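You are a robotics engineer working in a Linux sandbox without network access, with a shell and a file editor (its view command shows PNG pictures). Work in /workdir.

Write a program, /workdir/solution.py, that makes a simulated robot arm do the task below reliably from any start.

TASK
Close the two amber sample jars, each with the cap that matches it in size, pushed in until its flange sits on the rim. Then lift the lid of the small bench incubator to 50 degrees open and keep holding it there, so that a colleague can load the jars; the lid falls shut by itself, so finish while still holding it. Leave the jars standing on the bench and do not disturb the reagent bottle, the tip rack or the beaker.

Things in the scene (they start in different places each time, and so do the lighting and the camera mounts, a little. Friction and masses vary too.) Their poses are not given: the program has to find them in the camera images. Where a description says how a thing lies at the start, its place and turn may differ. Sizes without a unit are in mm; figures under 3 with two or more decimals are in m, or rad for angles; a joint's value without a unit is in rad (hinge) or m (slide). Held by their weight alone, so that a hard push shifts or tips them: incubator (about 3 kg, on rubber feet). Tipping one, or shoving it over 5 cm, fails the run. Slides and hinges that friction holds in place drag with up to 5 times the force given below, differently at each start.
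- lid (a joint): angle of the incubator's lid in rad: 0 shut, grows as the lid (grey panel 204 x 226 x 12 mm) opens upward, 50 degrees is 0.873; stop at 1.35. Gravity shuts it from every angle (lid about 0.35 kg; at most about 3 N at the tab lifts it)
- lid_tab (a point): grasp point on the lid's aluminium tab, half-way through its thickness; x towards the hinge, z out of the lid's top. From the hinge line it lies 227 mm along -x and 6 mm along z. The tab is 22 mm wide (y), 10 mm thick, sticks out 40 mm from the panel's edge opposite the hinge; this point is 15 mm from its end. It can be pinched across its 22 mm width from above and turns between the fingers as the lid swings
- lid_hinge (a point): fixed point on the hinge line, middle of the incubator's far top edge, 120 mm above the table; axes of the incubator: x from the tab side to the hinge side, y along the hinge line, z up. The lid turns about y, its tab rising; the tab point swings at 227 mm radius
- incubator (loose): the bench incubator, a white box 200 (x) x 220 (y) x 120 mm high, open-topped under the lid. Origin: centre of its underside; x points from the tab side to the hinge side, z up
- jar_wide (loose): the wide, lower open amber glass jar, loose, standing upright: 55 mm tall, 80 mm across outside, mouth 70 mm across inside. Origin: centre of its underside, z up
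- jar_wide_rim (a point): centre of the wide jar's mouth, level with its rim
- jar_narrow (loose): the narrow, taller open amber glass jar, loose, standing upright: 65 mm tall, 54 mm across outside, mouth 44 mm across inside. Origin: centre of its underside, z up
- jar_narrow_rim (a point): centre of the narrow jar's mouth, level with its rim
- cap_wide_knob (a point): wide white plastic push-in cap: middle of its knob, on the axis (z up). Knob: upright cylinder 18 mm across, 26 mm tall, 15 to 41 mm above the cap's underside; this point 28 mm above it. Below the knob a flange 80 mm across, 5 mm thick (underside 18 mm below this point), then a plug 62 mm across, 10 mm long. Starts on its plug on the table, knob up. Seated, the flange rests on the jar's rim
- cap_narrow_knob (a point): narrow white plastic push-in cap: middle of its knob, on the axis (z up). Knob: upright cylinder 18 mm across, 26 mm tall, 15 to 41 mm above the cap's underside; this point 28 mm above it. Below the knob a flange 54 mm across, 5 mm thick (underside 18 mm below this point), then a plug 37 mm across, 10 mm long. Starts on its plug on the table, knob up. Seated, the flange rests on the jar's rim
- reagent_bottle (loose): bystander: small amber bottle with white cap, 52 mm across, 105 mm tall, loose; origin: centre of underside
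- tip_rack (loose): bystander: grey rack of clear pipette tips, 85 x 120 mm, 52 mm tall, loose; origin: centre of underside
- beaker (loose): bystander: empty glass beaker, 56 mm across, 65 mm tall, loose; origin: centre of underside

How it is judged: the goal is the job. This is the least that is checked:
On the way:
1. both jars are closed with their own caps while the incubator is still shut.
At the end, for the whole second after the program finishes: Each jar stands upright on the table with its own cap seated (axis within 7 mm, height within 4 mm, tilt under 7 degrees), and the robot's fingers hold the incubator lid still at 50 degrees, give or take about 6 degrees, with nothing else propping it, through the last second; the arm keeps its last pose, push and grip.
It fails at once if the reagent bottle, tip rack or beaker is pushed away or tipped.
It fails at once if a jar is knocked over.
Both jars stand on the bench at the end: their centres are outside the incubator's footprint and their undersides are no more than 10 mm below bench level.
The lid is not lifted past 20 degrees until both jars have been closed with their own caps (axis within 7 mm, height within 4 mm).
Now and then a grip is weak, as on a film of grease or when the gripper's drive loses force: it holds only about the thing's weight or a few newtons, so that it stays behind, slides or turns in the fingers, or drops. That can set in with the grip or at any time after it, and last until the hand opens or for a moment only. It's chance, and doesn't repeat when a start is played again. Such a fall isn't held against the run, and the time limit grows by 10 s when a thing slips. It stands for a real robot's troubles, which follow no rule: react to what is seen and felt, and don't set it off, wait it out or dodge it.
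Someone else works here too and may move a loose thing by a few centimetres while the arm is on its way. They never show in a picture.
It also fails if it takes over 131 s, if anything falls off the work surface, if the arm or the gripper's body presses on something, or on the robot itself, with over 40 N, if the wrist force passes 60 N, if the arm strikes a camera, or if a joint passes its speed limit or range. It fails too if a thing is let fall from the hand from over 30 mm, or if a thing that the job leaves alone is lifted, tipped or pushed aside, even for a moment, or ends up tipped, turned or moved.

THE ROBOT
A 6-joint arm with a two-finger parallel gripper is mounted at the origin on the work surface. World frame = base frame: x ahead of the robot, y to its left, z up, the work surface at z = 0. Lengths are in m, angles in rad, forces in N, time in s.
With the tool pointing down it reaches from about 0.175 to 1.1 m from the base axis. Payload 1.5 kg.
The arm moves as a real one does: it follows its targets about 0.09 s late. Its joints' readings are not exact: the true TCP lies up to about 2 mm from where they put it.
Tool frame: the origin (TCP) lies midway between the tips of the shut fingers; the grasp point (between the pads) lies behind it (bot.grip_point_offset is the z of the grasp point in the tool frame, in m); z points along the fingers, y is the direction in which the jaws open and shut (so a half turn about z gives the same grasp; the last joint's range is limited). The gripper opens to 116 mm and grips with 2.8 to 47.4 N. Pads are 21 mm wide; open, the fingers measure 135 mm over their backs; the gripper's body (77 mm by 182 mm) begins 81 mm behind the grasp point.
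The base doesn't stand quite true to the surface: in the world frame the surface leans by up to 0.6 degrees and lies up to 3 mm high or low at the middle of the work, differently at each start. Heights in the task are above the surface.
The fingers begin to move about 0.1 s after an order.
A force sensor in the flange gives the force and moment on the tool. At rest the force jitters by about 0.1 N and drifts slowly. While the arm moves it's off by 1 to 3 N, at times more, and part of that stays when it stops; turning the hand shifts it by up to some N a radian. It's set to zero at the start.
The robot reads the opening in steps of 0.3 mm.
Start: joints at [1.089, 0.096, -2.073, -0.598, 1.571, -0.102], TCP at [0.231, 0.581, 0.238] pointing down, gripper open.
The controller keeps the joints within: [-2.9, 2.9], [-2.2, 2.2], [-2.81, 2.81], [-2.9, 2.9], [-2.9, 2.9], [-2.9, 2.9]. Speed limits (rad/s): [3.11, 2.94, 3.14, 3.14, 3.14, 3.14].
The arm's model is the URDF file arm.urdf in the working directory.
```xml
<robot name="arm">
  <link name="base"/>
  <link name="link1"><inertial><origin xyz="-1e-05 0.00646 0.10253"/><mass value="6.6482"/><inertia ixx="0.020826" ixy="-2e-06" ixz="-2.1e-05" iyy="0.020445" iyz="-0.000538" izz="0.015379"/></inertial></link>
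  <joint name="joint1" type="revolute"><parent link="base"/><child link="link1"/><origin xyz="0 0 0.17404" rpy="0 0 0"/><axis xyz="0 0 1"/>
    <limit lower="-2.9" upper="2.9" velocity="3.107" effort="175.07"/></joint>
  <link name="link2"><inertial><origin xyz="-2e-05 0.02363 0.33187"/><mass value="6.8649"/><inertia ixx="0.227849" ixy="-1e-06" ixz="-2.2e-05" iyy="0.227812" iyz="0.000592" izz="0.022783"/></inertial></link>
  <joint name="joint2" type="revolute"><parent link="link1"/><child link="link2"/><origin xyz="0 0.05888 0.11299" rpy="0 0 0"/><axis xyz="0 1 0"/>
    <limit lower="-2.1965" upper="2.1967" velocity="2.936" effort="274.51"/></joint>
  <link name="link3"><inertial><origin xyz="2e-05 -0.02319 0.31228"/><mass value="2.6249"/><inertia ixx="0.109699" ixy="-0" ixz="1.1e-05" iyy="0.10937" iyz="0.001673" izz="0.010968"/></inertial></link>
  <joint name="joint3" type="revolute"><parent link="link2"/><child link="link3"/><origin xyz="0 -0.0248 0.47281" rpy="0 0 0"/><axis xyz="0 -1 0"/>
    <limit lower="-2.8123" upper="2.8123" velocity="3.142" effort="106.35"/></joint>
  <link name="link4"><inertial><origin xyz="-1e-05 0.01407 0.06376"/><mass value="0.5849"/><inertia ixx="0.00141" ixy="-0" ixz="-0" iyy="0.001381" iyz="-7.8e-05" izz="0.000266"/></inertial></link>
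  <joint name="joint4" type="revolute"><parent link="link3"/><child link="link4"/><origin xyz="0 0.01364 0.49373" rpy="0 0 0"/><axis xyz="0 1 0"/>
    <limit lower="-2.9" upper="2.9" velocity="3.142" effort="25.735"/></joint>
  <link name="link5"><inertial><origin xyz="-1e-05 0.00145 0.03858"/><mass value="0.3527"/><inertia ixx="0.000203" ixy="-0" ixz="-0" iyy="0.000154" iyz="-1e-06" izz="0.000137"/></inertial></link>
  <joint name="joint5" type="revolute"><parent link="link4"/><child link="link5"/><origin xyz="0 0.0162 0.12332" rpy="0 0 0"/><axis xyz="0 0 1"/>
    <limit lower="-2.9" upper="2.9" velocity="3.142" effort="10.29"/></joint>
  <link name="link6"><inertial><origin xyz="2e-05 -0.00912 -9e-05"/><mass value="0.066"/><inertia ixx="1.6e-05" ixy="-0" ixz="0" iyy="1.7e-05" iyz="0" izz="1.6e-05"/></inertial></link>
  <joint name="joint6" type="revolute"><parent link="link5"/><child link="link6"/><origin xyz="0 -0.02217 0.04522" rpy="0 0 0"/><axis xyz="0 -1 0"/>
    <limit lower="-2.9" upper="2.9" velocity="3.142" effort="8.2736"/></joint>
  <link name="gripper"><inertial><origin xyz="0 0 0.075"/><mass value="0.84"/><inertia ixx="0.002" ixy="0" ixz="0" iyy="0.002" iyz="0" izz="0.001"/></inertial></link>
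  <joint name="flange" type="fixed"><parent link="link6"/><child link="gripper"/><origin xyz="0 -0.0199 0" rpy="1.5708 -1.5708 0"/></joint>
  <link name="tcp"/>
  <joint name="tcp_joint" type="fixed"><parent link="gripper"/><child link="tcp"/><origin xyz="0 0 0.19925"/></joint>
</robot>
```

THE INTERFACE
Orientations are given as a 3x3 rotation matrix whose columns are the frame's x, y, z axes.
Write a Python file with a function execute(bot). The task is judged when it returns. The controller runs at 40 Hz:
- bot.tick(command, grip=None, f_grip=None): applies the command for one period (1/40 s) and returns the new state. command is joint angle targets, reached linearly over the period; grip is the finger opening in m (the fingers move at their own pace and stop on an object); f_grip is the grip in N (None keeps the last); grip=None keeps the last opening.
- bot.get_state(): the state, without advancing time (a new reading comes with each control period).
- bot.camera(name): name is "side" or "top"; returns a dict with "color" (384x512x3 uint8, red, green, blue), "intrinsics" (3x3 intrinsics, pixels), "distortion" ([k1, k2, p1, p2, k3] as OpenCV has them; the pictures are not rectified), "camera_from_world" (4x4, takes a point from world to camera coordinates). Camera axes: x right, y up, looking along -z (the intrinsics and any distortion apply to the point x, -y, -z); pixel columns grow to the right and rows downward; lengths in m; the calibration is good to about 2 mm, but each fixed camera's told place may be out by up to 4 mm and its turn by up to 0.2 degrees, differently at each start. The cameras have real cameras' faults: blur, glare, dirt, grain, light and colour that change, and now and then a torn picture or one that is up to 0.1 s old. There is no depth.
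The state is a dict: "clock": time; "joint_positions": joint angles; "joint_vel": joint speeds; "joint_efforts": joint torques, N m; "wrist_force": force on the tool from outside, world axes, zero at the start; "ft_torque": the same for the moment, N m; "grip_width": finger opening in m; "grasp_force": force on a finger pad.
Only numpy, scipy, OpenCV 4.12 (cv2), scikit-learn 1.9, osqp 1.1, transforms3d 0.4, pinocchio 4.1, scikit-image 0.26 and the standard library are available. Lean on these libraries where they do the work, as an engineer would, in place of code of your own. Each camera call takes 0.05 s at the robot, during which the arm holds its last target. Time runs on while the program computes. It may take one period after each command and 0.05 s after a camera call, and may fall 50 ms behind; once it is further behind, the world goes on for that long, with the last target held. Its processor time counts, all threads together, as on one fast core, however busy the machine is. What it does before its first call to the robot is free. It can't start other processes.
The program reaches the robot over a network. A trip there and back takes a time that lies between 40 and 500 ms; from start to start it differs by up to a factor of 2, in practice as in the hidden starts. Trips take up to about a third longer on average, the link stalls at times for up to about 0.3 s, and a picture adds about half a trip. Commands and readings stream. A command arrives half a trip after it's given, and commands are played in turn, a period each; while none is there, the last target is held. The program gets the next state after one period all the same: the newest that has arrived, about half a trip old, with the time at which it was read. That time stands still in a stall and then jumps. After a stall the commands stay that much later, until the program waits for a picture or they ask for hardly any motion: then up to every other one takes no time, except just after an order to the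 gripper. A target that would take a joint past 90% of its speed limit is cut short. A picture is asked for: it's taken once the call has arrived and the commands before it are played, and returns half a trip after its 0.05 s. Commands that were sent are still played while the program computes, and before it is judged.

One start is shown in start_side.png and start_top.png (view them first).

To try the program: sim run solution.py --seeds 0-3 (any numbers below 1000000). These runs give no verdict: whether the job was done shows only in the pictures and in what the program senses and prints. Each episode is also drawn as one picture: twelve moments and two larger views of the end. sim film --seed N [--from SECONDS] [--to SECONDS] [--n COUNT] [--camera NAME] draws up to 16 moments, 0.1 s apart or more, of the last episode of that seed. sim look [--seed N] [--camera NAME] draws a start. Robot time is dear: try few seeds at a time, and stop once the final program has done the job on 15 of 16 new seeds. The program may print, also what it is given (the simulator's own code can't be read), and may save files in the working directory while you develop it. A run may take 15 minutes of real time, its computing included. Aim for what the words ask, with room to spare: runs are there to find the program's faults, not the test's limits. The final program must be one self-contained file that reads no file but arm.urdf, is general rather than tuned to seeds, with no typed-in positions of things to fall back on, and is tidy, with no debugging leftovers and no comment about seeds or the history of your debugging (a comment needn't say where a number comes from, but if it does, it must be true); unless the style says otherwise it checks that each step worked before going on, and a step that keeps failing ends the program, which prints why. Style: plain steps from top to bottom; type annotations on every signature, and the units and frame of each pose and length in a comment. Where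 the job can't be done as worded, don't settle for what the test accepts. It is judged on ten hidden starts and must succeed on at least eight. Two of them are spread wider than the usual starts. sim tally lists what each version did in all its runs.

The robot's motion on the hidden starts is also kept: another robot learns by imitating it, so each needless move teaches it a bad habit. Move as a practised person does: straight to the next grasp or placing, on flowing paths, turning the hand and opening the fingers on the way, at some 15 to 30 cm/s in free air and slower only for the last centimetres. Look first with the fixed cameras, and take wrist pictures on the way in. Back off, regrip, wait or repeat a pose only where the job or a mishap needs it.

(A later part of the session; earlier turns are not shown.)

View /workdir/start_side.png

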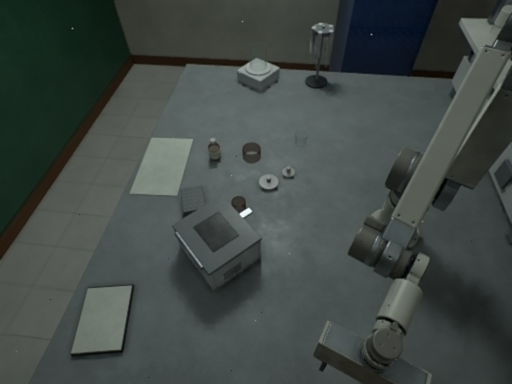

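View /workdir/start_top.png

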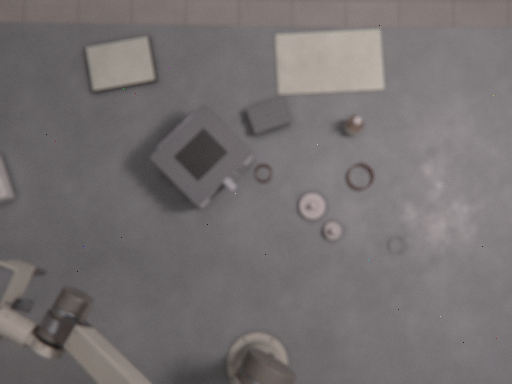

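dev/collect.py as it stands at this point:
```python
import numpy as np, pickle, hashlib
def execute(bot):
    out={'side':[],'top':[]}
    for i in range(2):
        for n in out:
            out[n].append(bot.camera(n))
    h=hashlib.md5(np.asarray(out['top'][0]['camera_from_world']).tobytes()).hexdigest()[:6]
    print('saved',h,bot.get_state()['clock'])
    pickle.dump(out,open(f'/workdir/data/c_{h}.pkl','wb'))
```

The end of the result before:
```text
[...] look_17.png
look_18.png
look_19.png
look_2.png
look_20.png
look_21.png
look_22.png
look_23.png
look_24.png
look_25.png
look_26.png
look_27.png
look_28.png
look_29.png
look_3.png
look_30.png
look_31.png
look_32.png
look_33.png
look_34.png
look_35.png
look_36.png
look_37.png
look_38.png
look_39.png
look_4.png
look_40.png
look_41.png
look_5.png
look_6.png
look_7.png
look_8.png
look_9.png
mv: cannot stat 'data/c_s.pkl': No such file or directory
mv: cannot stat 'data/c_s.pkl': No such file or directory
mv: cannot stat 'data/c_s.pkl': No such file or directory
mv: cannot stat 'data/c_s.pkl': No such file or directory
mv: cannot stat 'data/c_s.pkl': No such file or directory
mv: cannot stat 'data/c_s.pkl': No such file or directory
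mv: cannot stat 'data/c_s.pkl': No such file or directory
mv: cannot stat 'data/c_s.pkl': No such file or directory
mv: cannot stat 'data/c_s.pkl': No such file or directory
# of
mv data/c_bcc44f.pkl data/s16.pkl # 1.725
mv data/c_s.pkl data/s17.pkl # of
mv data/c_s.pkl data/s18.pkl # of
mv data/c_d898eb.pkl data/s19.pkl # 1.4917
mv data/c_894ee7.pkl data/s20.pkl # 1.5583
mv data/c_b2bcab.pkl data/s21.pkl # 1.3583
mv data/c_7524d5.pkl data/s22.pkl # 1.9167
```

```bash
cd /workdir; head -40 dev/collect.log; python - <<'E'
import re,os
for s,h in re.findall(r'seed (\d+):.*?saved (\w{6}) \d',open('dev/collect.log').read(),re.S):
    if os.path.exists(f'data/c_{h}.pkl'): os.rename(f'data/c_{h}.pkl',f'data/s{s}.pkl')
E
ls data
```

```text
seed 2: ran (3.78 s)
  peaks (forces smoothed over 0.04 s; joint_speed as a share of its limit): {'wrist_N': 0.02, 'joint_speed': 0.0}
  printed:
    saved 5430d3 2.2917
seed 3: ran (2.8 s)
  peaks (forces smoothed over 0.04 s; joint_speed as a share of its limit): {'wrist_N': 0.02, 'joint_speed': 0.0}
  printed:
    saved e8397d 1.3917
seed 4: ran (2.98 s)
  peaks (forces smoothed over 0.04 s; joint_speed as a share of its limit): {'wrist_N': 0.02, 'joint_speed': 0.0}
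  printed:
    saved 42c636 1.5583
seed 5: ran (3.43 s)
  peaks (forces smoothed over 0.04 s; joint_speed as a share of its limit): {'wrist_N': 0.03, 'joint_speed': 0.0}
  printed:
    saved 3b4cdd 1.9667
seed 6: ran (3.03 s, 0.05 s of it while the program computed)
  peaks (forces smoothed over 0.04 s; joint_speed as a share of its limit): {'wrist_N': 0.02, 'joint_speed': 0.0}
  printed:
    saved 280d6e 1.6083
seed 7: ran (3.43 s)
  peaks (forces smoothed over 0.04 s; joint_speed as a share of its limit): {'wrist_N': 0.02, 'joint_speed': 0.0}
  printed:
    saved b10565 1.975
seed 8: ran (2.82 s, 0.05 s of it while the program computed)
  peaks (forces smoothed over 0.04 s; joint_speed as a share of its limit): {'wrist_N': 0.02, 'joint_speed': 0.0}
  printed:
    saved 303afb 1.4167
seed 9: ran (3.58 s)
  peaks (forces smoothed over 0.04 s; joint_speed as a share of its limit): {'wrist_N': 0.02, 'joint_speed': 0.0}
  printed:
    saved d4bc08 2.1
seed 10: ran (3.27 s, 0.07 s of it while the program computed)
  peaks (forces smoothed over 0.04 s; joint_speed as a share of its limit): {'wrist_N': 0.02, 'joint_speed': 0.0}
  printed:
    saved f3074b 1.7583
seed 11: ran (3.63 s, 0.05 s of it while the program computed)
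  peaks (forces smoothed over 0.04 s; joint_speed as a share of its limit): {'wrist_N': 0.03, 'joint_speed': 0.0}
  printed:
    saved 5d3812 2.15
c_469bf5.png
c_557344.png
s0.pkl
s1.pkl
s10.pkl
s11.pkl
s12.pkl
s13.pkl
s14.pkl
s15.pkl
s16.pkl
s17.pkl
s18.pkl
s19.pkl
s2.pkl
s20.pkl
s21.pkl
s22.pkl
s3.pkl
s4.pkl
s5.pkl
s6.pkl
s7.pkl
s8.pkl
s9.pkl
```

```bash
cd /workdir; cat > dev/u.py <<'E'
import numpy as np, cv2, pickle
def load(s): return pickle.load(open(f'/workdir/data/s{s}.pkl','rb'))
def proj(c,P):
    T=c['camera_from_world'];p=P@T[:3,:3].T+T[:3,3]
    x=p[...,0]/-p[...,2];y=p[...,1]/p[...,2];r=x*x+y*y;k=c['distortion'];f=1+k[0]*r+k[1]*r*r
    K=c['intrinsics'];return np.stack([K[0,0]*x*f+K[0,2],K[1,1]*y*f+K[1,2]],-1)
def rect(c,z,x0,x1,y0,y1,res):
    X,Y=np.meshgrid(np.arange(x1,x0,-res),np.arange(y1,y0,-res),indexing='ij')
    uv=proj(c,np.stack([X,Y,X*0+z],-1)).astype('f')
    return cv2.remap(c['color'],uv[...,0],uv[...,1],cv2.INTER_CUBIC)
E
cd dev; python - <<'E'
from u import *
for s in range(23):
    d=load(s);o=[]
    for n in d:
        a,b=[d[n][i]['color'].astype('f') for i in (0,1)]
        e=a-b*a.mean()/b.mean()
        T=d[n][0]['camera_from_world']
        o.append((n,round(float(e.std()),1),round(float(np.abs(e).mean((1,2)).max()),1),(-T[:3,:3].T@T[:3,3]).round(2)))
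    print(s,o)
rows=[]
for n in('top','side'):
    rows.append(np.hstack([rect(load(s)[n][0],.132,.34,.79,.02,.47,.001)[:450,:450] for s in (1,3,15,18)]))
cv2.imwrite('/workdir/pics/r.png',np.vstack(rows)[...,::-1])
E
```

View /workdir/pics/r.png

```text
0 [('side', 0.7, 0.5, array([0.39, 0.73, 1.03])), ('top', 4.3, 5.4, array([ 0.38, -0.04,  1.48]))]
1 [('side', 3.0, 4.7, array([0.4 , 0.75, 1.03])), ('top', 2.5, 3.0, array([ 0.38, -0.02,  1.5 ]))]
2 [('side', 0.8, 0.7, array([0.38, 0.74, 1.06])), ('top', 5.4, 5.5, array([ 0.37, -0.01,  1.5 ]))]
3 [('side', 0.9, 1.0, array([0.36, 0.75, 1.02])), ('top', 2.5, 2.7, array([ 0.38, -0.02,  1.5 ]))]
4 [('side', 4.1, 6.5, array([0.41, 0.72, 1.05])), ('top', 5.3, 8.2, array([ 0.38, -0.03,  1.51]))]
5 [('side', 1.5, 2.7, array([0.38, 0.73, 1.04])), ('top', 2.1, 2.3, array([ 0.38, -0.02,  1.49]))]
6 [('side', 6.5, 9.7, array([0.4 , 0.73, 1.04])), ('top', 6.4, 8.9, array([ 0.42, -0.04,  1.5 ]))]
7 [('side', 1.3, 1.7, array([0.37, 0.72, 1.04])), ('top', 2.1, 2.2, array([ 0.36, -0.04,  1.48]))]
8 [('side', 0.9, 0.8, array([0.41, 0.74, 1.06])), ('top', 3.2, 3.5, array([ 0.4 , -0.01,  1.49]))]
9 [('side', 1.3, 1.8, array([0.41, 0.75, 1.04])), ('top', 13.0, 15.9, array([ 0.39, -0.02,  1.5 ]))]
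10 [('side', 5.3, 8.1, array([0.42, 0.74, 1.06])), ('top', 2.3, 2.1, array([ 0.41, -0.03,  1.51]))]
11 [('side', 25.7, 39.3, array([0.39, 0.73, 1.05])), ('top', 22.3, 33.2, array([ 0.37, -0.02,  1.51]))]
12 [('side', 12.0, 19.3, array([0.37, 0.75, 1.05])), ('top', 2.3, 2.1, array([ 0.38, -0.01,  1.49]))]
13 [('side', 0.8, 0.6, array([0.38, 0.74, 1.05])), ('top', 4.9, 4.9, array([ 0.41, -0.03,  1.51]))]
14 [('side', 1.7, 2.4, array([0.38, 0.73, 1.03])), ('top', 16.0, 25.4, array([ 0.39, -0.02,  1.5 ]))]
15 [('side', 0.9, 0.9, array([0.38, 0.73, 1.05])), ('top', 2.6, 3.1, array([ 0.37, -0.03,  1.5 ]))]
16 [('side', 1.0, 1.0, array([0.41, 0.73, 1.02])), ('top', 5.1, 4.6, array([ 0.38, -0.04,  1.5 ]))]
17 [('side', 3.1, 3.6, array([0.39, 0.72, 1.03])), ('top', 2.3, 2.4, array([ 0.4 , -0.02,  1.49]))]
18 [('side', 1.3, 1.4, array([0.37, 0.74, 1.05])), ('top', 2.4, 2.2, array([ 0.37, -0.04,  1.51]))]
19 [('side', 0.7, 0.7, array([0.38, 0.73, 1.05])), ('top', 2.0, 1.7, array([ 0.39, -0.04,  1.5 ]))]
20 [('side', 0.8, 0.7, array([0.37, 0.73, 1.02])), ('top', 25.7, 39.9, array([0.39, 0.01, 1.5 ]))]
21 [('side', 4.0, 4.9, array([0.39, 0.75, 1.04])), ('top', 2.3, 2.5, array([0.41, 0.  , 1.49]))]
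22 [('side', 1.5, 2.1, array([0.39, 0.74, 1.04])), ('top', 26.9, 41.8, array([ 0.38, -0.03,  1.48]))]
```

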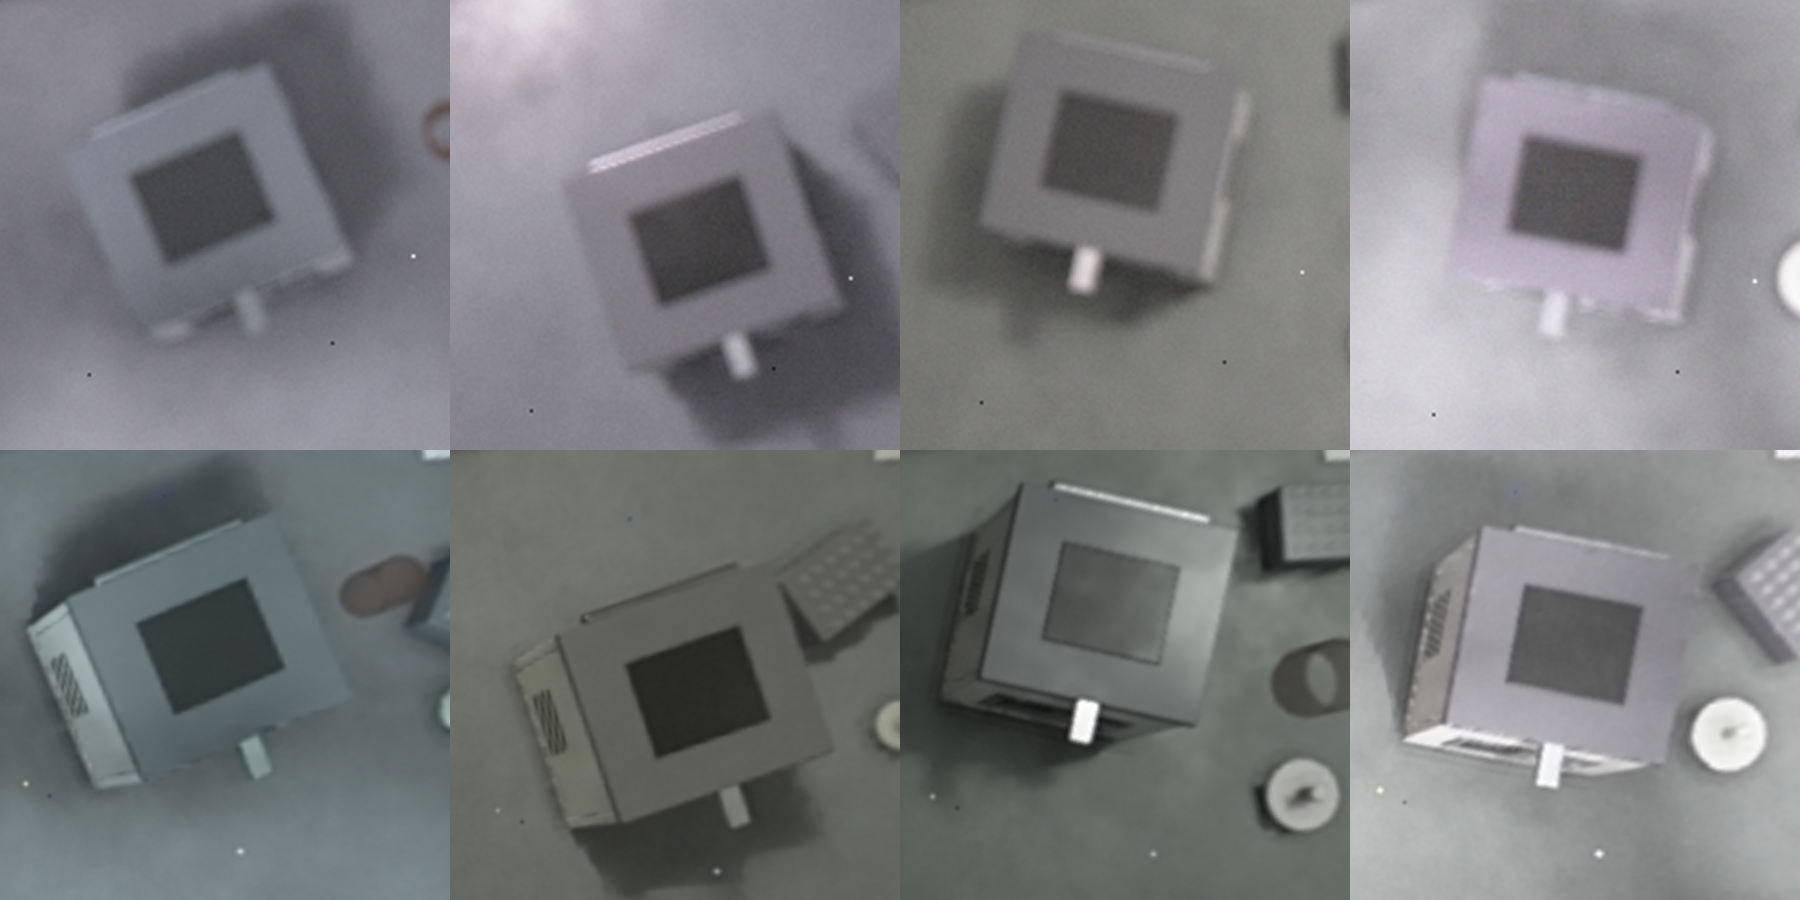

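```bash
cd /workdir/dev; python - <<'E'
from u import *
L=[(11,'side'),(11,'top'),(20,'top'),(22,'top'),(14,'top'),(12,'side')]
ims=[np.hstack([load(s)[n][i]['color'] for i in(0,1)]) for s,n in L]
cv2.imwrite('/workdir/pics/r.png',np.vstack([np.hstack(ims[i:i+2]) for i in (0,2,4)])[...,::-1])
E
```

View /workdir/pics/r.png

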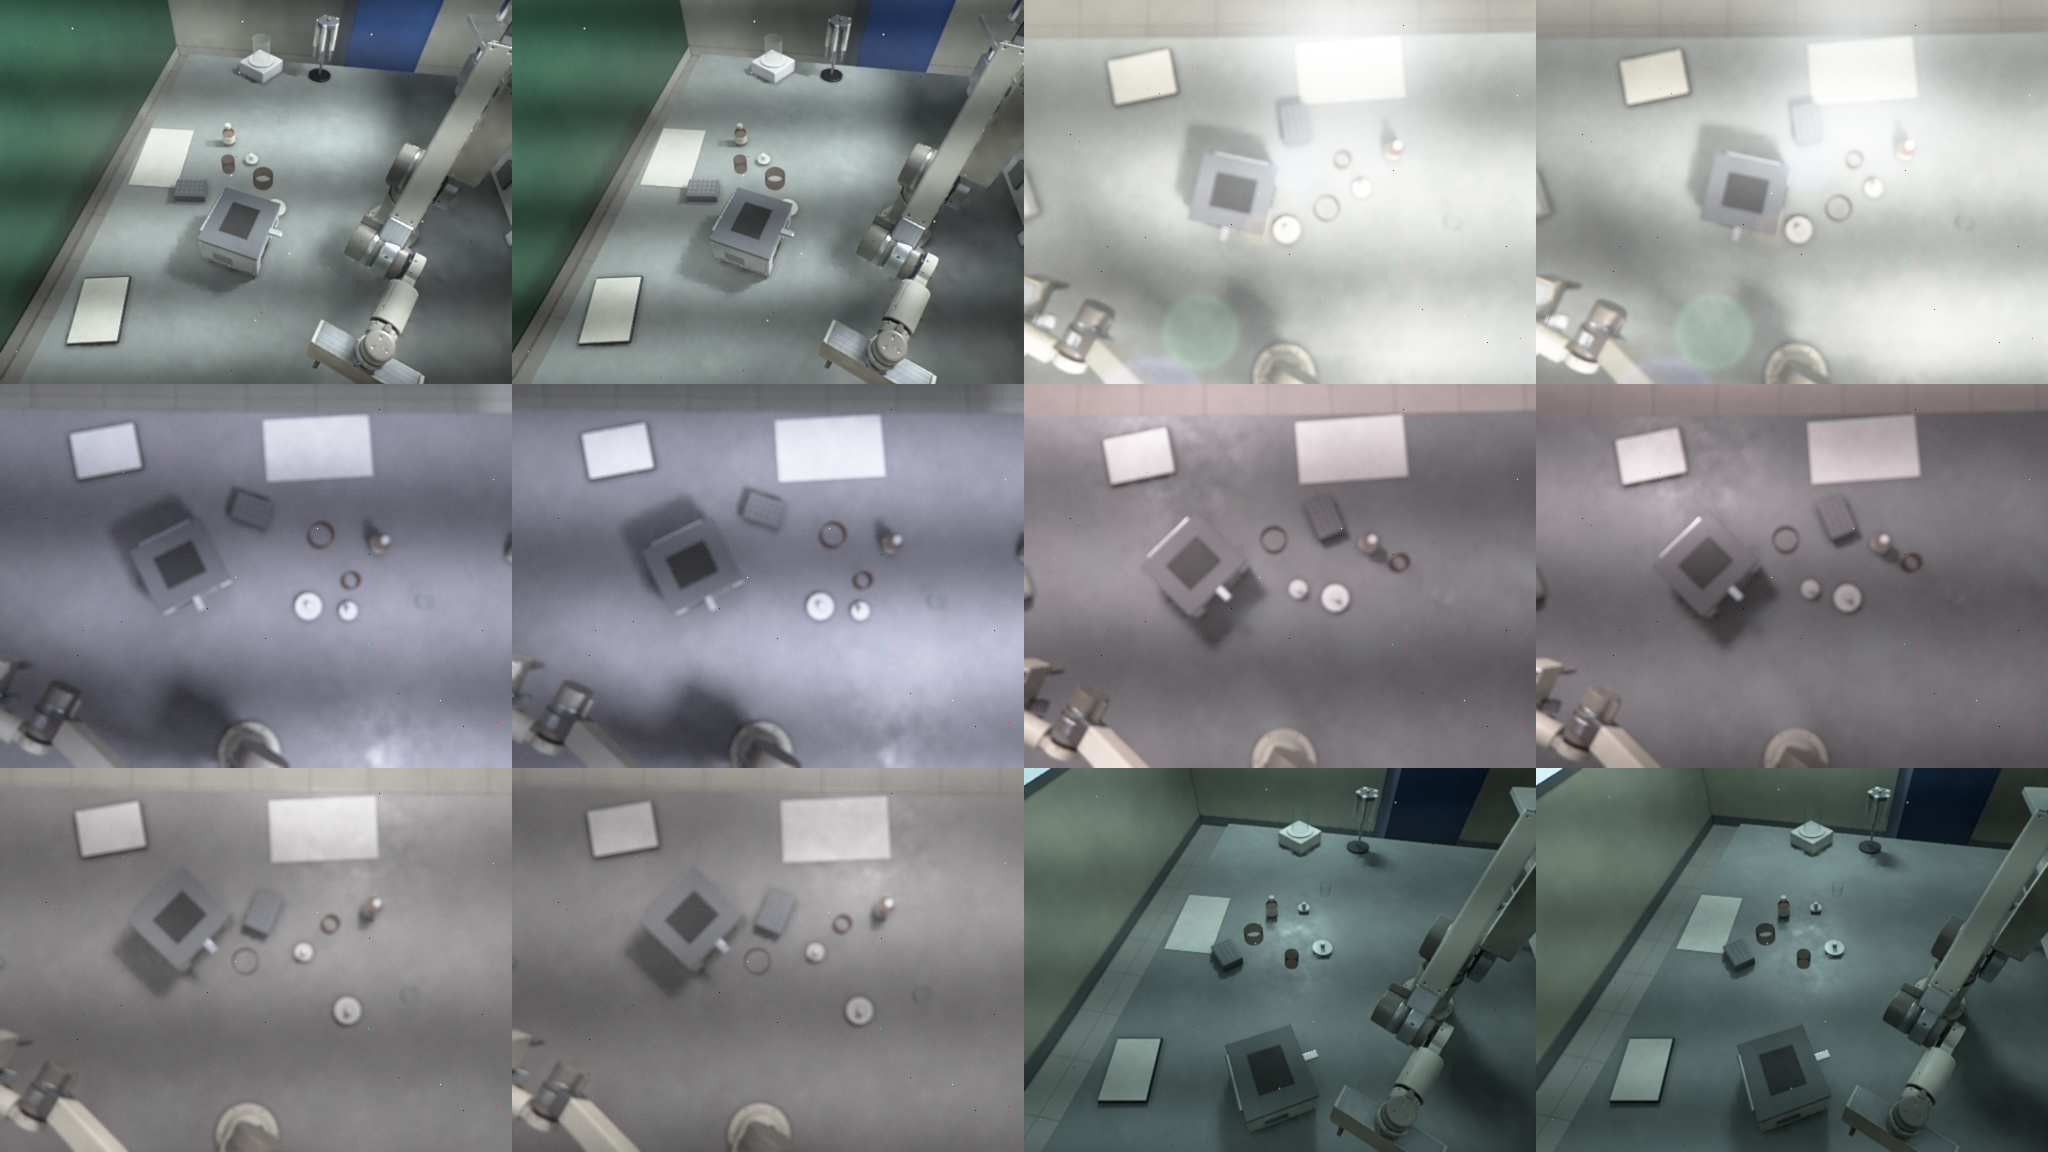

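```bash
cd /workdir/dev; cat > vis.py <<'E'
from __future__ import annotations
from dataclasses import dataclass
import cv2, numpy as np
Array=np.ndarray
cv2.setNumThreads(1)

@dataclass(frozen=True)
class Size:
    name:str; radius:float; mouth:float; height:float
WIDE=Size('wide',.040,.035,.055); NARROW=Size('narrow',.027,.022,.065)

class View:
    def __init__(self, shot):
        K=np.asarray(shot['intrinsics']); T=np.asarray(shot['camera_from_world'])
        color=np.asarray(shot['color'])
        med=cv2.medianBlur(color,3)
        color=np.where(cv2.absdiff(color,med)>40,med,color)
        maps=cv2.initUndistortRectifyMap(K,np.asarray(shot['distortion']),None,K,color.shape[1::-1],cv2.CV_32FC1)
        log=cv2.remap(np.log(color.astype(np.float32)+8),*maps,cv2.INTER_CUBIC,borderMode=cv2.BORDER_REPLICATE)
        self.color=cv2.remap(color,*maps,cv2.INTER_CUBIC)
        self.P=K@np.diag([1.,-1,-1])@T[:3]
        self.eye=-T[:3,:3].T@T[:3,3]
        log=cv2.GaussianBlur(log,(0,0),0.8)
        self.bright=log.mean(2)
        self.red=log[...,0]-(log[...,1]+log[...,2])/2
        self.slope={}; self.edge={}
        for k,im in (('bright',self.bright),('amber',AW*self.red-self.bright)):
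            g=np.dstack([cv2.Sobel(im,-1,1,0,scale=1/8),cv2.Sobel(im,-1,0,1,scale=1/8)])
            m=cv2.magnitude(g[...,0].copy(),g[...,1].copy())
            floor=0.004+2*float(np.median(m[::4,::4]))
            self.slope[k]=g
            self.edge[k]=g/(cv2.dilate(m,np.ones((5,5),np.uint8))+floor)[...,None]
    def pixels(self,p):
        h=p@self.P[:,:3].T+self.P[:,3]
        return h[...,:2]/h[...,2:]
AW=1.5
@dataclass
class Outline:
    cue:str; points:Array; tangents:Array   # feature rises to the left of tangent, seen from above

def arc(r,z,mid,half,n):
    a=mid+half*(2*(np.arange(n)+.5)/n-1)
    return np.c_[r*np.cos(a),r*np.sin(a),np.full(n,z)],np.c_[-np.sin(a),np.cos(a),np.zeros(n)]
def join(cue,parts):
    return Outline(cue,np.vstack([p for p,_ in parts]),np.vstack([t for _,t in parts]))
def bearing(view,xy):
    d=xy[:2]-view.eye[:2]; return np.arctan2(d[1],d[0])
def cap_outline(size,view,xy,n=16):
    b=bearing(view,xy)
    return join('bright',[arc(size.radius,.015,b,np.pi/2,n),arc(size.radius,.0125,b+np.pi,np.pi/2,n)])
def jar_outline(size,view,xy,n=16):
    b=bearing(view,xy); lean=np.linalg.norm(xy[:2]-view.eye[:2])/view.eye[2]
    parts=[arc(size.radius,size.height,b,np.pi/2,n),arc(size.radius,0,b+np.pi,np.pi/2,n)]
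    if lean<.45:
        half=np.arccos(lean*size.height/2/size.mouth)
        for z,m in((0,b),(size.height,b+np.pi)):
            p,t=arc(size.mouth,z,m,half,n*3//4); parts.append((p,-t))
    else:
        k=n//3
        for s in(1,-1):
            p=np.c_[np.tile(size.radius*np.array([np.cos(b+s*np.pi/2),np.sin(b+s*np.pi/2)]),(k,1)),size.height*(np.arange(k)+.5)/k]
            parts.append((p,np.tile([0,0,-s],(k,1))))
    return join('amber',parts)
def segment(a,b,z,n):
    a,b=np.array([*a,z]),np.array([*b,z])
    return a+(b-a)*((np.arange(n)+.5)/n)[:,None],np.tile((b-a)/np.linalg.norm(b-a),(n,1))
WX,WY=.05,.06
def lid_outline(n=8,tab=True):
    c=[(WX,WY),(WX,-WY),(-WX,-WY),(-WX,WY)]
    parts=[segment(c[i],c[(i+1)%4],.133,n) for i in range(4)]
    if tab: parts+=[segment((-.108,.011),(-.14,.011),.131,n//2),segment((-.142,.008),(-.142,-.008),.131,n//4),segment((-.14,-.011),(-.108,-.011),.131,n//2)]
    return join('bright',parts)
def rz(a):
    return np.array([[np.cos(a),-np.sin(a),0],[np.sin(a),np.cos(a),0],[0,0,1]])
def place(view,o,pose):
    R=rz(pose[3]); p=o.points@R.T+pose[:3]
    uv=view.pixels(p); t=view.pixels(p+1e-3*o.tangents@R.T)-uv
    n=np.c_[t[:,1],-t[:,0]]
    return uv,n/np.linalg.norm(n,axis=1,keepdims=True)
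def scores(view,o,pose,shifts):
    _,n=place(view,o,pose)
    h=((o.points@rz(pose[3]).T+pose[:3])@view.P[:,:3].T+view.P[:,3]).astype('f')
    d=(shifts@view.P[:,:2].T).astype('f')
    w=h[:,2,None]+d[:,2]
    g=cv2.remap(view.edge[o.cue],(h[:,0,None]+d[:,0])/w,(h[:,1,None]+d[:,1])/w,cv2.INTER_LINEAR)
    return (g@n.astype('f')[:,:,None])[...,0].mean(0)
def grid(rx,ry,step):
    return np.stack(np.meshgrid(np.arange(-rx,rx+1e-6,step),np.arange(-ry,ry+1e-6,step)),-1).reshape(-1,2)
def refine(view,o,pose,turn=False):
    pose=pose.astype(float).copy(); s=np.linspace(-2.5,2.5,21); axes=[0,1,3] if turn else [0,1]
    for it in range(4):
        uv,n=place(view,o,pose)
        at=(uv[:,None]+s[:,None]*n[:,None]).astype('f')
        g=(cv2.remap(view.slope[o.cue],at,None,cv2.INTER_CUBIC)*n[:,None]).sum(2)
        i=g.argmax(1); ok=(i>0)&(i<len(s)-1); i=i.clip(1,len(s)-2); r=np.arange(len(i))
        a,b,c=g[r,i-1],g[r,i],g[r,i+1]
        off=s[i]+.25*(a-c)/np.minimum(2*(a-2*b+c),-1e-9)
        e=(cv2.remap(view.edge[o.cue],at[r,i][None],None,cv2.INTER_LINEAR)[0]*n).sum(1)
        w0=ok*e.clip(0)**2; off=np.where(ok,off,0)
        J=np.column_stack([((place(view,o,pose+1e-4*np.eye(4)[k])[0]-uv)*n).sum(1)/1e-4 for k in axes]+[np.ones(len(n))])
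        x=np.zeros(J.shape[1]); prior=np.diag([1e3]*2+[1.]*turn+[.5])
        for sc in(1.5,.8,.4,.4):
            w=w0/(1+((off-J@x)/sc)**2)
            x=np.linalg.solve(J.T@(w[:,None]*J)+prior,J.T@(w*off))
        pose[axes]+=x[:-1]
    res=off-J@x
    return pose,float(np.mean(np.sqrt(w0)*np.exp(-(res/.7)**2))),x[-1]
def peaks(sc,sh,k,sep=.025):
    out=[];sc=sc.copy()
    for _ in range(k):
        i=sc.argmax(); out.append((sh[i],sc[i])); sc[np.abs(sh-sh[i]).max(1)<sep]=-1
    return out
E
cat > t1.py <<'E'
from vis import *; from u import load; import time
C=np.array([.52,0,0,0]); allims=[]; D={}
for s in range(23):
    d=load(s); t0=time.process_time(); top,side=View(d['top'][0]),View(d['side'][0]); t1=time.process_time()
    G=grid(.32,.5,.0065); line=f'{s:2d}'; diffs=[]; draw=[]
    for nm,f in(('cap',cap_outline),('jar',jar_outline)):
        for z in(WIDE,NARROW):
            o=f(z,top,top.eye+1e-6,12); 
            if nm=='jar': o.points[:,2]=z.height/2
            res=[]
            for sh,sc in peaks(scores(top,o,C,G),G,3):
                p=C+[*sh,0,0]; p,q,sw=refine(top,f(z,top,p),p)
                g=grid(.012,.012,.003); o2=f(z,side,p); p2=p+[*g[scores(side,o2,p,g).argmax()],0,0]
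                p2,q2,sw2=refine(side,o2,p2); res.append((q,q2,p,p2,sw,sw2))
            res.sort(key=lambda r:-(r[0]+.5*r[1])); q,q2,p,p2,sw,sw2=res[0]
            line+=f' | {nm}{z.name[0]} {q:.2f} {q2:.2f} ({res[1][0]:.2f} {res[1][1]:.2f}) sw{sw:.1f},{sw2:.1f}'; diffs.append((p2-p)[:2]*1e3)
            draw+=[(top,f(z,top,p),p),(side,f(z,side,p2),p2)]
    t2=time.process_time()
    G=grid(.32,.5,.01); o=lid_outline(4,False)
    b=[(sc.max(),G[sc.argmax()],a) for a in np.radians(np.arange(-60,120,10)) for sc in[scores(top,o,C+[0,0,0,a],G)]]
    _,sh,a=max(b,key=lambda r:r[0]); o=lid_outline()
    p,q,sw=refine(top,o,C+[*sh,0,a],True); p2,q2,sw2=refine(side,o,p,True)
    diffs.append((p2-p)[:2]*1e3); draw+=[(top,o,p),(side,o,p2)]
    print(line,f'| lid {q:.2f} {q2:.2f} sw{sw:.1f},{sw2:.1f} dyaw {np.degrees(p2[3]-p[3]):.1f}',f't {t1-t0:.2f} {t2-t1:.2f} {time.process_time()-t2:.2f}')
    D[s]=np.array(diffs)
    tiles=[]
    for v,o,p in draw:
        uv,_=place(v,o,p); c=uv.mean(0).round().astype(int); r=22 if len(tiles)<8 else 44; k=176//(2*r)
        im=cv2.resize(cv2.getRectSubPix(v.color,(2*r+1,2*r+1),tuple(map(float,c)))[:-1,:-1],None,fx=k,fy=k,interpolation=cv2.INTER_CUBIC)
        for u in uv: cv2.circle(im,tuple(((u-c+r+.5)*k-.5).round().astype(int)),0,(0,255,0),1)
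        tiles.append(im)
    allims.append(np.hstack(tiles))
for s in D: print(s,'x',D[s][:,0].round(1),'y',D[s][:,1].round(1))
A=np.array(list(D.values())); R=A-np.median(A,1,keepdims=True); print(R.mean(0).round(1).T,R.std(0).round(1).T)
cv2.imwrite('../pics/r.png',np.vstack(allims[:12])[...,::-1]);cv2.imwrite('../pics/r2.png',np.vstack(allims[12:])[...,::-1])
E
OMP_NUM_THREADS=1 python t1.py
```

View /workdir/pics/r.png

```text
 0 | capw 0.77 0.83 (0.21 0.11) sw-0.2,0.1 | capn 0.77 0.70 (0.72 0.29) sw-0.1,0.1 | jarw 0.50 0.79 (0.21 0.30) sw0.2,0.5 | jarn 0.51 0.79 (0.36 0.36) sw0.2,0.5 | lid 0.75 0.80 sw-0.5,-0.2 dyaw -0.2 t 0.08 0.16 0.05
 1 | capw 0.80 0.82 (0.23 0.22) sw-0.3,0.1 | capn 0.78 0.76 (0.68 0.23) sw-0.1,0.0 | jarw 0.52 0.82 (0.27 0.10) sw0.4,0.6 | jarn 0.49 0.61 (0.38 0.36) sw0.6,0.5 | lid 0.70 0.79 sw-0.6,-0.0 dyaw 0.2 t 0.07 0.10 0.03
 2 | capw 0.77 0.86 (0.16 0.30) sw-0.5,0.0 | capn 0.72 0.73 (0.62 0.32) sw-0.2,0.1 | jarw 0.43 0.84 (0.15 0.21) sw0.1,0.7 | jarn 0.45 0.81 (0.27 0.38) sw0.1,0.7 | lid 0.56 0.84 sw-0.4,-0.1 dyaw -0.7 t 0.04 0.09 0.03
 3 | capw 0.79 0.79 (0.20 0.10) sw-0.2,0.0 | capn 0.75 0.65 (0.70 0.29) sw-0.1,0.1 | jarw 0.48 0.77 (0.14 0.31) sw0.5,0.5 | jarn 0.53 0.75 (0.26 0.40) sw0.8,0.5 | lid 0.82 0.85 sw-0.8,-0.0 dyaw -0.6 t 0.05 0.09 0.03
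 4 | capw 0.79 0.76 (0.22 0.25) sw-0.2,0.1 | capn 0.76 0.59 (0.70 0.25) sw-0.1,0.1 | jarw 0.48 0.75 (0.21 0.20) sw0.6,0.5 | jarn 0.52 0.70 (0.33 0.42) sw0.0,0.5 | lid 0.69 0.74 sw-0.5,0.1 dyaw 0.6 t 0.04 0.07 0.03
 5 | capw 0.83 0.83 (0.25 0.15) sw-0.3,-0.1 | capn 0.74 0.80 (0.70 0.30) sw-0.2,-0.1 | jarw 0.52 0.79 (0.24 0.13) sw-0.1,0.4 | jarn 0.51 0.76 (0.34 0.34) sw0.4,0.5 | lid 0.69 0.77 sw-0.3,-0.2 dyaw -0.6 t 0.04 0.26 0.03
 6 | capw 0.71 0.80 (0.21 0.19) sw-0.4,0.0 | capn 0.67 0.63 (0.48 0.29) sw-0.1,0.1 | jarw 0.41 0.79 (0.17 0.14) sw-0.4,0.5 | jarn 0.37 0.77 (0.32 0.45) sw0.7,0.6 | lid 0.48 0.84 sw-0.7,0.1 dyaw 0.5 t 0.04 0.06 0.02
 7 | capw 0.77 0.82 (0.17 0.18) sw-0.3,0.0 | capn 0.75 0.66 (0.73 0.27) sw-0.2,-0.1 | jarw 0.49 0.74 (0.23 0.18) sw0.8,0.5 | jarn 0.50 0.55 (0.26 0.38) sw0.8,0.3 | lid 0.75 0.84 sw-0.6,0.0 dyaw -0.4 t 0.03 0.11 0.03
 8 | capw 0.79 0.81 (0.21 0.22) sw-0.2,0.1 | capn 0.67 0.57 (0.68 0.30) sw0.1,0.1 | jarw 0.56 0.79 (0.13 0.30) sw-0.2,0.5 | jarn 0.50 0.77 (0.20 0.55) sw0.9,0.5 | lid 0.70 0.78 sw-0.7,0.0 dyaw 0.4 t 0.04 0.09 0.03
 9 | capw 0.75 0.82 (0.20 0.18) sw-0.3,0.1 | capn 0.67 0.71 (0.61 0.33) sw0.0,0.1 | jarw 0.38 0.80 (0.13 0.10) sw0.2,0.6 | jarn 0.29 0.78 (0.27 0.09) sw0.7,0.7 | lid 0.61 0.76 sw-0.7,-0.1 dyaw 1.1 t 0.04 0.08 0.02
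10 | capw 0.82 0.80 (0.27 0.20) sw-0.3,0.1 | capn 0.74 0.67 (0.69 0.26) sw0.0,0.1 | jarw 0.49 0.78 (0.21 0.11) sw0.2,0.5 | jarn 0.49 0.55 (0.35 0.38) sw0.5,0.6 | lid 0.73 0.79 sw-0.7,-0.0 dyaw 0.4 t 0.04 0.09 0.03
11 | capw 0.74 0.37 (0.17 0.12) sw-0.6,0.0 | capn 0.48 0.54 (0.59 0.28) sw-0.6,0.0 | jarw 0.52 0.76 (0.13 0.15) sw-0.3,0.6 | jarn 0.45 0.75 (0.26 0.49) sw0.7,0.6 | lid 0.70 0.61 sw-0.3,-0.2 dyaw 0.2 t 0.04 0.09 0.04
12 | capw 0.77 0.72 (0.27 0.20) sw-0.3,0.1 | capn 0.74 0.44 (0.72 0.29) sw0.1,0.1 | jarw 0.48 0.79 (0.19 0.30) sw0.6,0.6 | jarn 0.57 0.80 (0.26 0.55) sw-0.4,0.7 | lid 0.71 0.78 sw-0.3,0.2 dyaw 0.5 t 0.05 0.10 0.03
13 | capw 0.73 0.84 (0.23 0.17) sw-0.3,0.1 | capn 0.64 0.69 (0.55 0.29) sw0.1,0.1 | jarw 0.36 0.78 (0.09 0.26) sw-0.1,0.4 | jarn 0.49 0.80 (0.20 0.43) sw-0.3,0.5 | lid 0.47 0.81 sw-0.2,-0.1 dyaw -0.7 t 0.05 0.09 0.04
14 | capw 0.82 0.80 (0.22 0.17) sw-0.3,0.1 | capn 0.77 0.63 (0.65 0.30) sw-0.0,0.1 | jarw 0.53 0.78 (0.20 0.18) sw-0.6,0.5 | jarn 0.51 0.66 (0.17 0.49) sw0.8,0.5 | lid 0.71 0.79 sw-0.4,0.3 dyaw -0.0 t 0.05 0.10 0.04
15 | capw 0.84 0.81 (0.19 0.13) sw-0.3,0.1 | capn 0.78 0.61 (0.67 0.25) sw-0.2,0.1 | jarw 0.55 0.73 (0.18 0.18) sw-0.2,0.4 | jarn 0.55 0.73 (0.26 0.37) sw0.8,0.5 | lid 0.72 0.67 sw-0.3,0.4 dyaw -0.1 t 0.05 0.09 0.03
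16 | capw 0.77 0.77 (0.17 0.16) sw-0.2,0.0 | capn 0.71 0.46 (0.67 0.29) sw0.1,0.1 | jarw 0.41 0.79 (0.15 0.17) sw0.3,0.5 | jarn 0.43 0.62 (0.23 0.57) sw-0.0,0.6 | lid 0.60 0.71 sw-0.5,0.2 dyaw 0.4 t 0.04 0.13 0.03
17 | capw 0.78 0.78 (0.24 0.19) sw-0.2,0.1 | capn 0.68 0.59 (0.69 0.26) sw0.2,0.0 | jarw 0.52 0.74 (0.21 0.15) sw-0.1,0.4 | jarn 0.52 0.69 (0.36 0.40) sw0.7,0.4 | lid 0.71 0.70 sw-0.5,-0.2 dyaw -0.4 t 0.04 0.08 0.03
18 | capw 0.82 0.82 (0.27 0.27) sw-0.9,-0.1 | capn 0.74 0.63 (0.68 0.26) sw-0.7,0.0 | jarw 0.53 0.72 (0.23 0.14) sw-0.0,0.5 | jarn 0.53 0.64 (0.30 0.42) sw0.8,0.5 | lid 0.73 0.80 sw-0.5,0.0 dyaw -0.3 t 0.04 0.08 0.03
19 | capw 0.79 0.78 (0.20 0.23) sw-0.2,0.1 | capn 0.76 0.67 (0.67 0.28) sw-0.2,0.2 | jarw 0.51 0.47 (0.23 0.17) sw0.0,0.2 | jarn 0.50 0.75 (0.32 0.58) sw0.8,0.6 | lid 0.58 0.75 sw-0.4,0.2 dyaw -0.9 t 0.05 0.09 0.03
20 | capw 0.79 0.81 (0.22 0.24) sw-0.5,0.0 | capn 0.73 0.57 (0.65 0.27) sw-0.3,0.0 | jarw 0.46 0.81 (0.19 0.14) sw0.4,0.5 | jarn 0.46 0.80 (0.26 0.52) sw0.9,0.7 | lid 0.67 0.77 sw-0.5,0.0 dyaw 0.1 t 0.05 0.07 0.04
21 | capw 0.75 0.72 (0.23 0.14) sw-0.2,0.1 | capn 0.74 0.65 (0.70 0.31) sw0.1,0.3 | jarw 0.55 0.76 (0.19 0.15) sw-0.3,0.6 | jarn 0.51 0.74 (0.30 0.49) sw1.0,0.7 | lid 0.68 0.74 sw-0.4,-0.0 dyaw 0.5 t 0.04 0.10 0.03
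22 | capw 0.79 0.83 (0.28 0.30) sw-0.5,-0.0 | capn 0.76 0.74 (0.70 0.32) sw-0.2,0.1 | jarw 0.50 0.60 (0.24 0.21) sw0.3,0.4 | jarn 0.56 0.78 (0.28 0.39) sw1.0,0.6 | lid 0.64 0.81 sw-0.2,-0.1 dyaw 0.0 t 0.05 0.19 0.04
0 x [-5.4 -5.9 -6.7 -7.2 -6.1] y [-2.7 -1.5 -0.3 -1.3 -3.9]
1 x [1.9 1.3 1.2 1.3 2. ] y [-8.6 -8.3 -7.3 -8.2 -6.6]
2 x [1.4 1.8 0.5 0.2 0.1] y [5.5 7.7 5.8 3.9 2.1]
3 x [-0.8 -1.  -1.5 -1.8 -0.8] y [2.4 1.4 0.8 0.2 2.7]
4 x [2.5 4.3 4.7 2.9 1.4] y [ 1.  -0.4  2.2  1.6  1.6]
5 x [1.6 1.4 1.3 1.7 0.6] y [ 1.1 -0.2  0.8  1.6 -2.3]
6 x [1.9 1.6 1.7 0.7 2. ] y [ 0.2 -0.3 -0.   0.8  1.2]
7 x [2.1 2.1 1.8 2.7 2.1] y [ 0.9  1.   1.6 -2.6 -0.1]
8 x [-2.9 -2.2 -3.  -2.5 -3.1] y [-4.3 -6.5 -5.  -5.7 -3.6]
9 x [-4.4 -3.4 -6.8 -1.1 -6.8] y [ 7.8  7.5  7.2 12.2  5.5]
10 x [-1.6 -1.4 -1.2 -1.6 -2.2] y [4.5 4.  5.8 2.  4.2]
11 x [9.  9.2 7.5 7.4 8.7] y [ 0.6 -0.3 -0.1  0.4  0.7]
12 x [ 1.3  2.8  1.7  0.7 -2.3] y [-3.6 -4.  -3.4 -3.6  1.4]
13 x [-6.4 -6.  -6.4 -6.8 -4.7] y [-1.8 -2.4 -1.8 -2.7 -2.3]
14 x [3.6 3.  3.  3.4 3.2] y [-4.8 -5.2 -5.3 -5.8 -3.5]
15 x [-3.  -3.3 -3.1 -3.9 -2.8] y [ 1.8  2.5  0.1  1.4 -0.6]
16 x [6.2 6.9 6.2 5.8 4.7] y [-4.1 -6.3 -5.8 -4.3 -2.1]
17 x [5.3 5.6 5.7 6.  6. ] y [ -9.2 -10.2  -9.9  -9.8  -9.7]
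18 x [-0.3 -0.6 -1.  -1.3 -0.5] y [2.3 3.6 1.8 2.9 1. ]
19 x [2.  2.6 1.8 2.  2. ] y [-5.3 -4.2 -5.5 -5.5 -6.7]
20 x [4.8 5.3 4.3 4.5 3.5] y [-1.1 -2.1 -2.7 -2.   1.2]
21 x [-7.3 -7.9 -8.2 -7.7 -8.4] y [-6.9 -5.8 -5.5 -4.7 -3.5]
22 x [-1.2 -2.3 -3.1 -1.5 -2.8] y [1.1 1.  2.4 1.4 2.5]
[[ 0.2  0.4 -0.2 -0.1 -0.4]
 [ 0.1 -0.2  0.1 -0.1  0.2]] [[0.4 0.5 0.7 0.9 1. ]
 [0.6 1.  0.7 1.4 2. ]]
```

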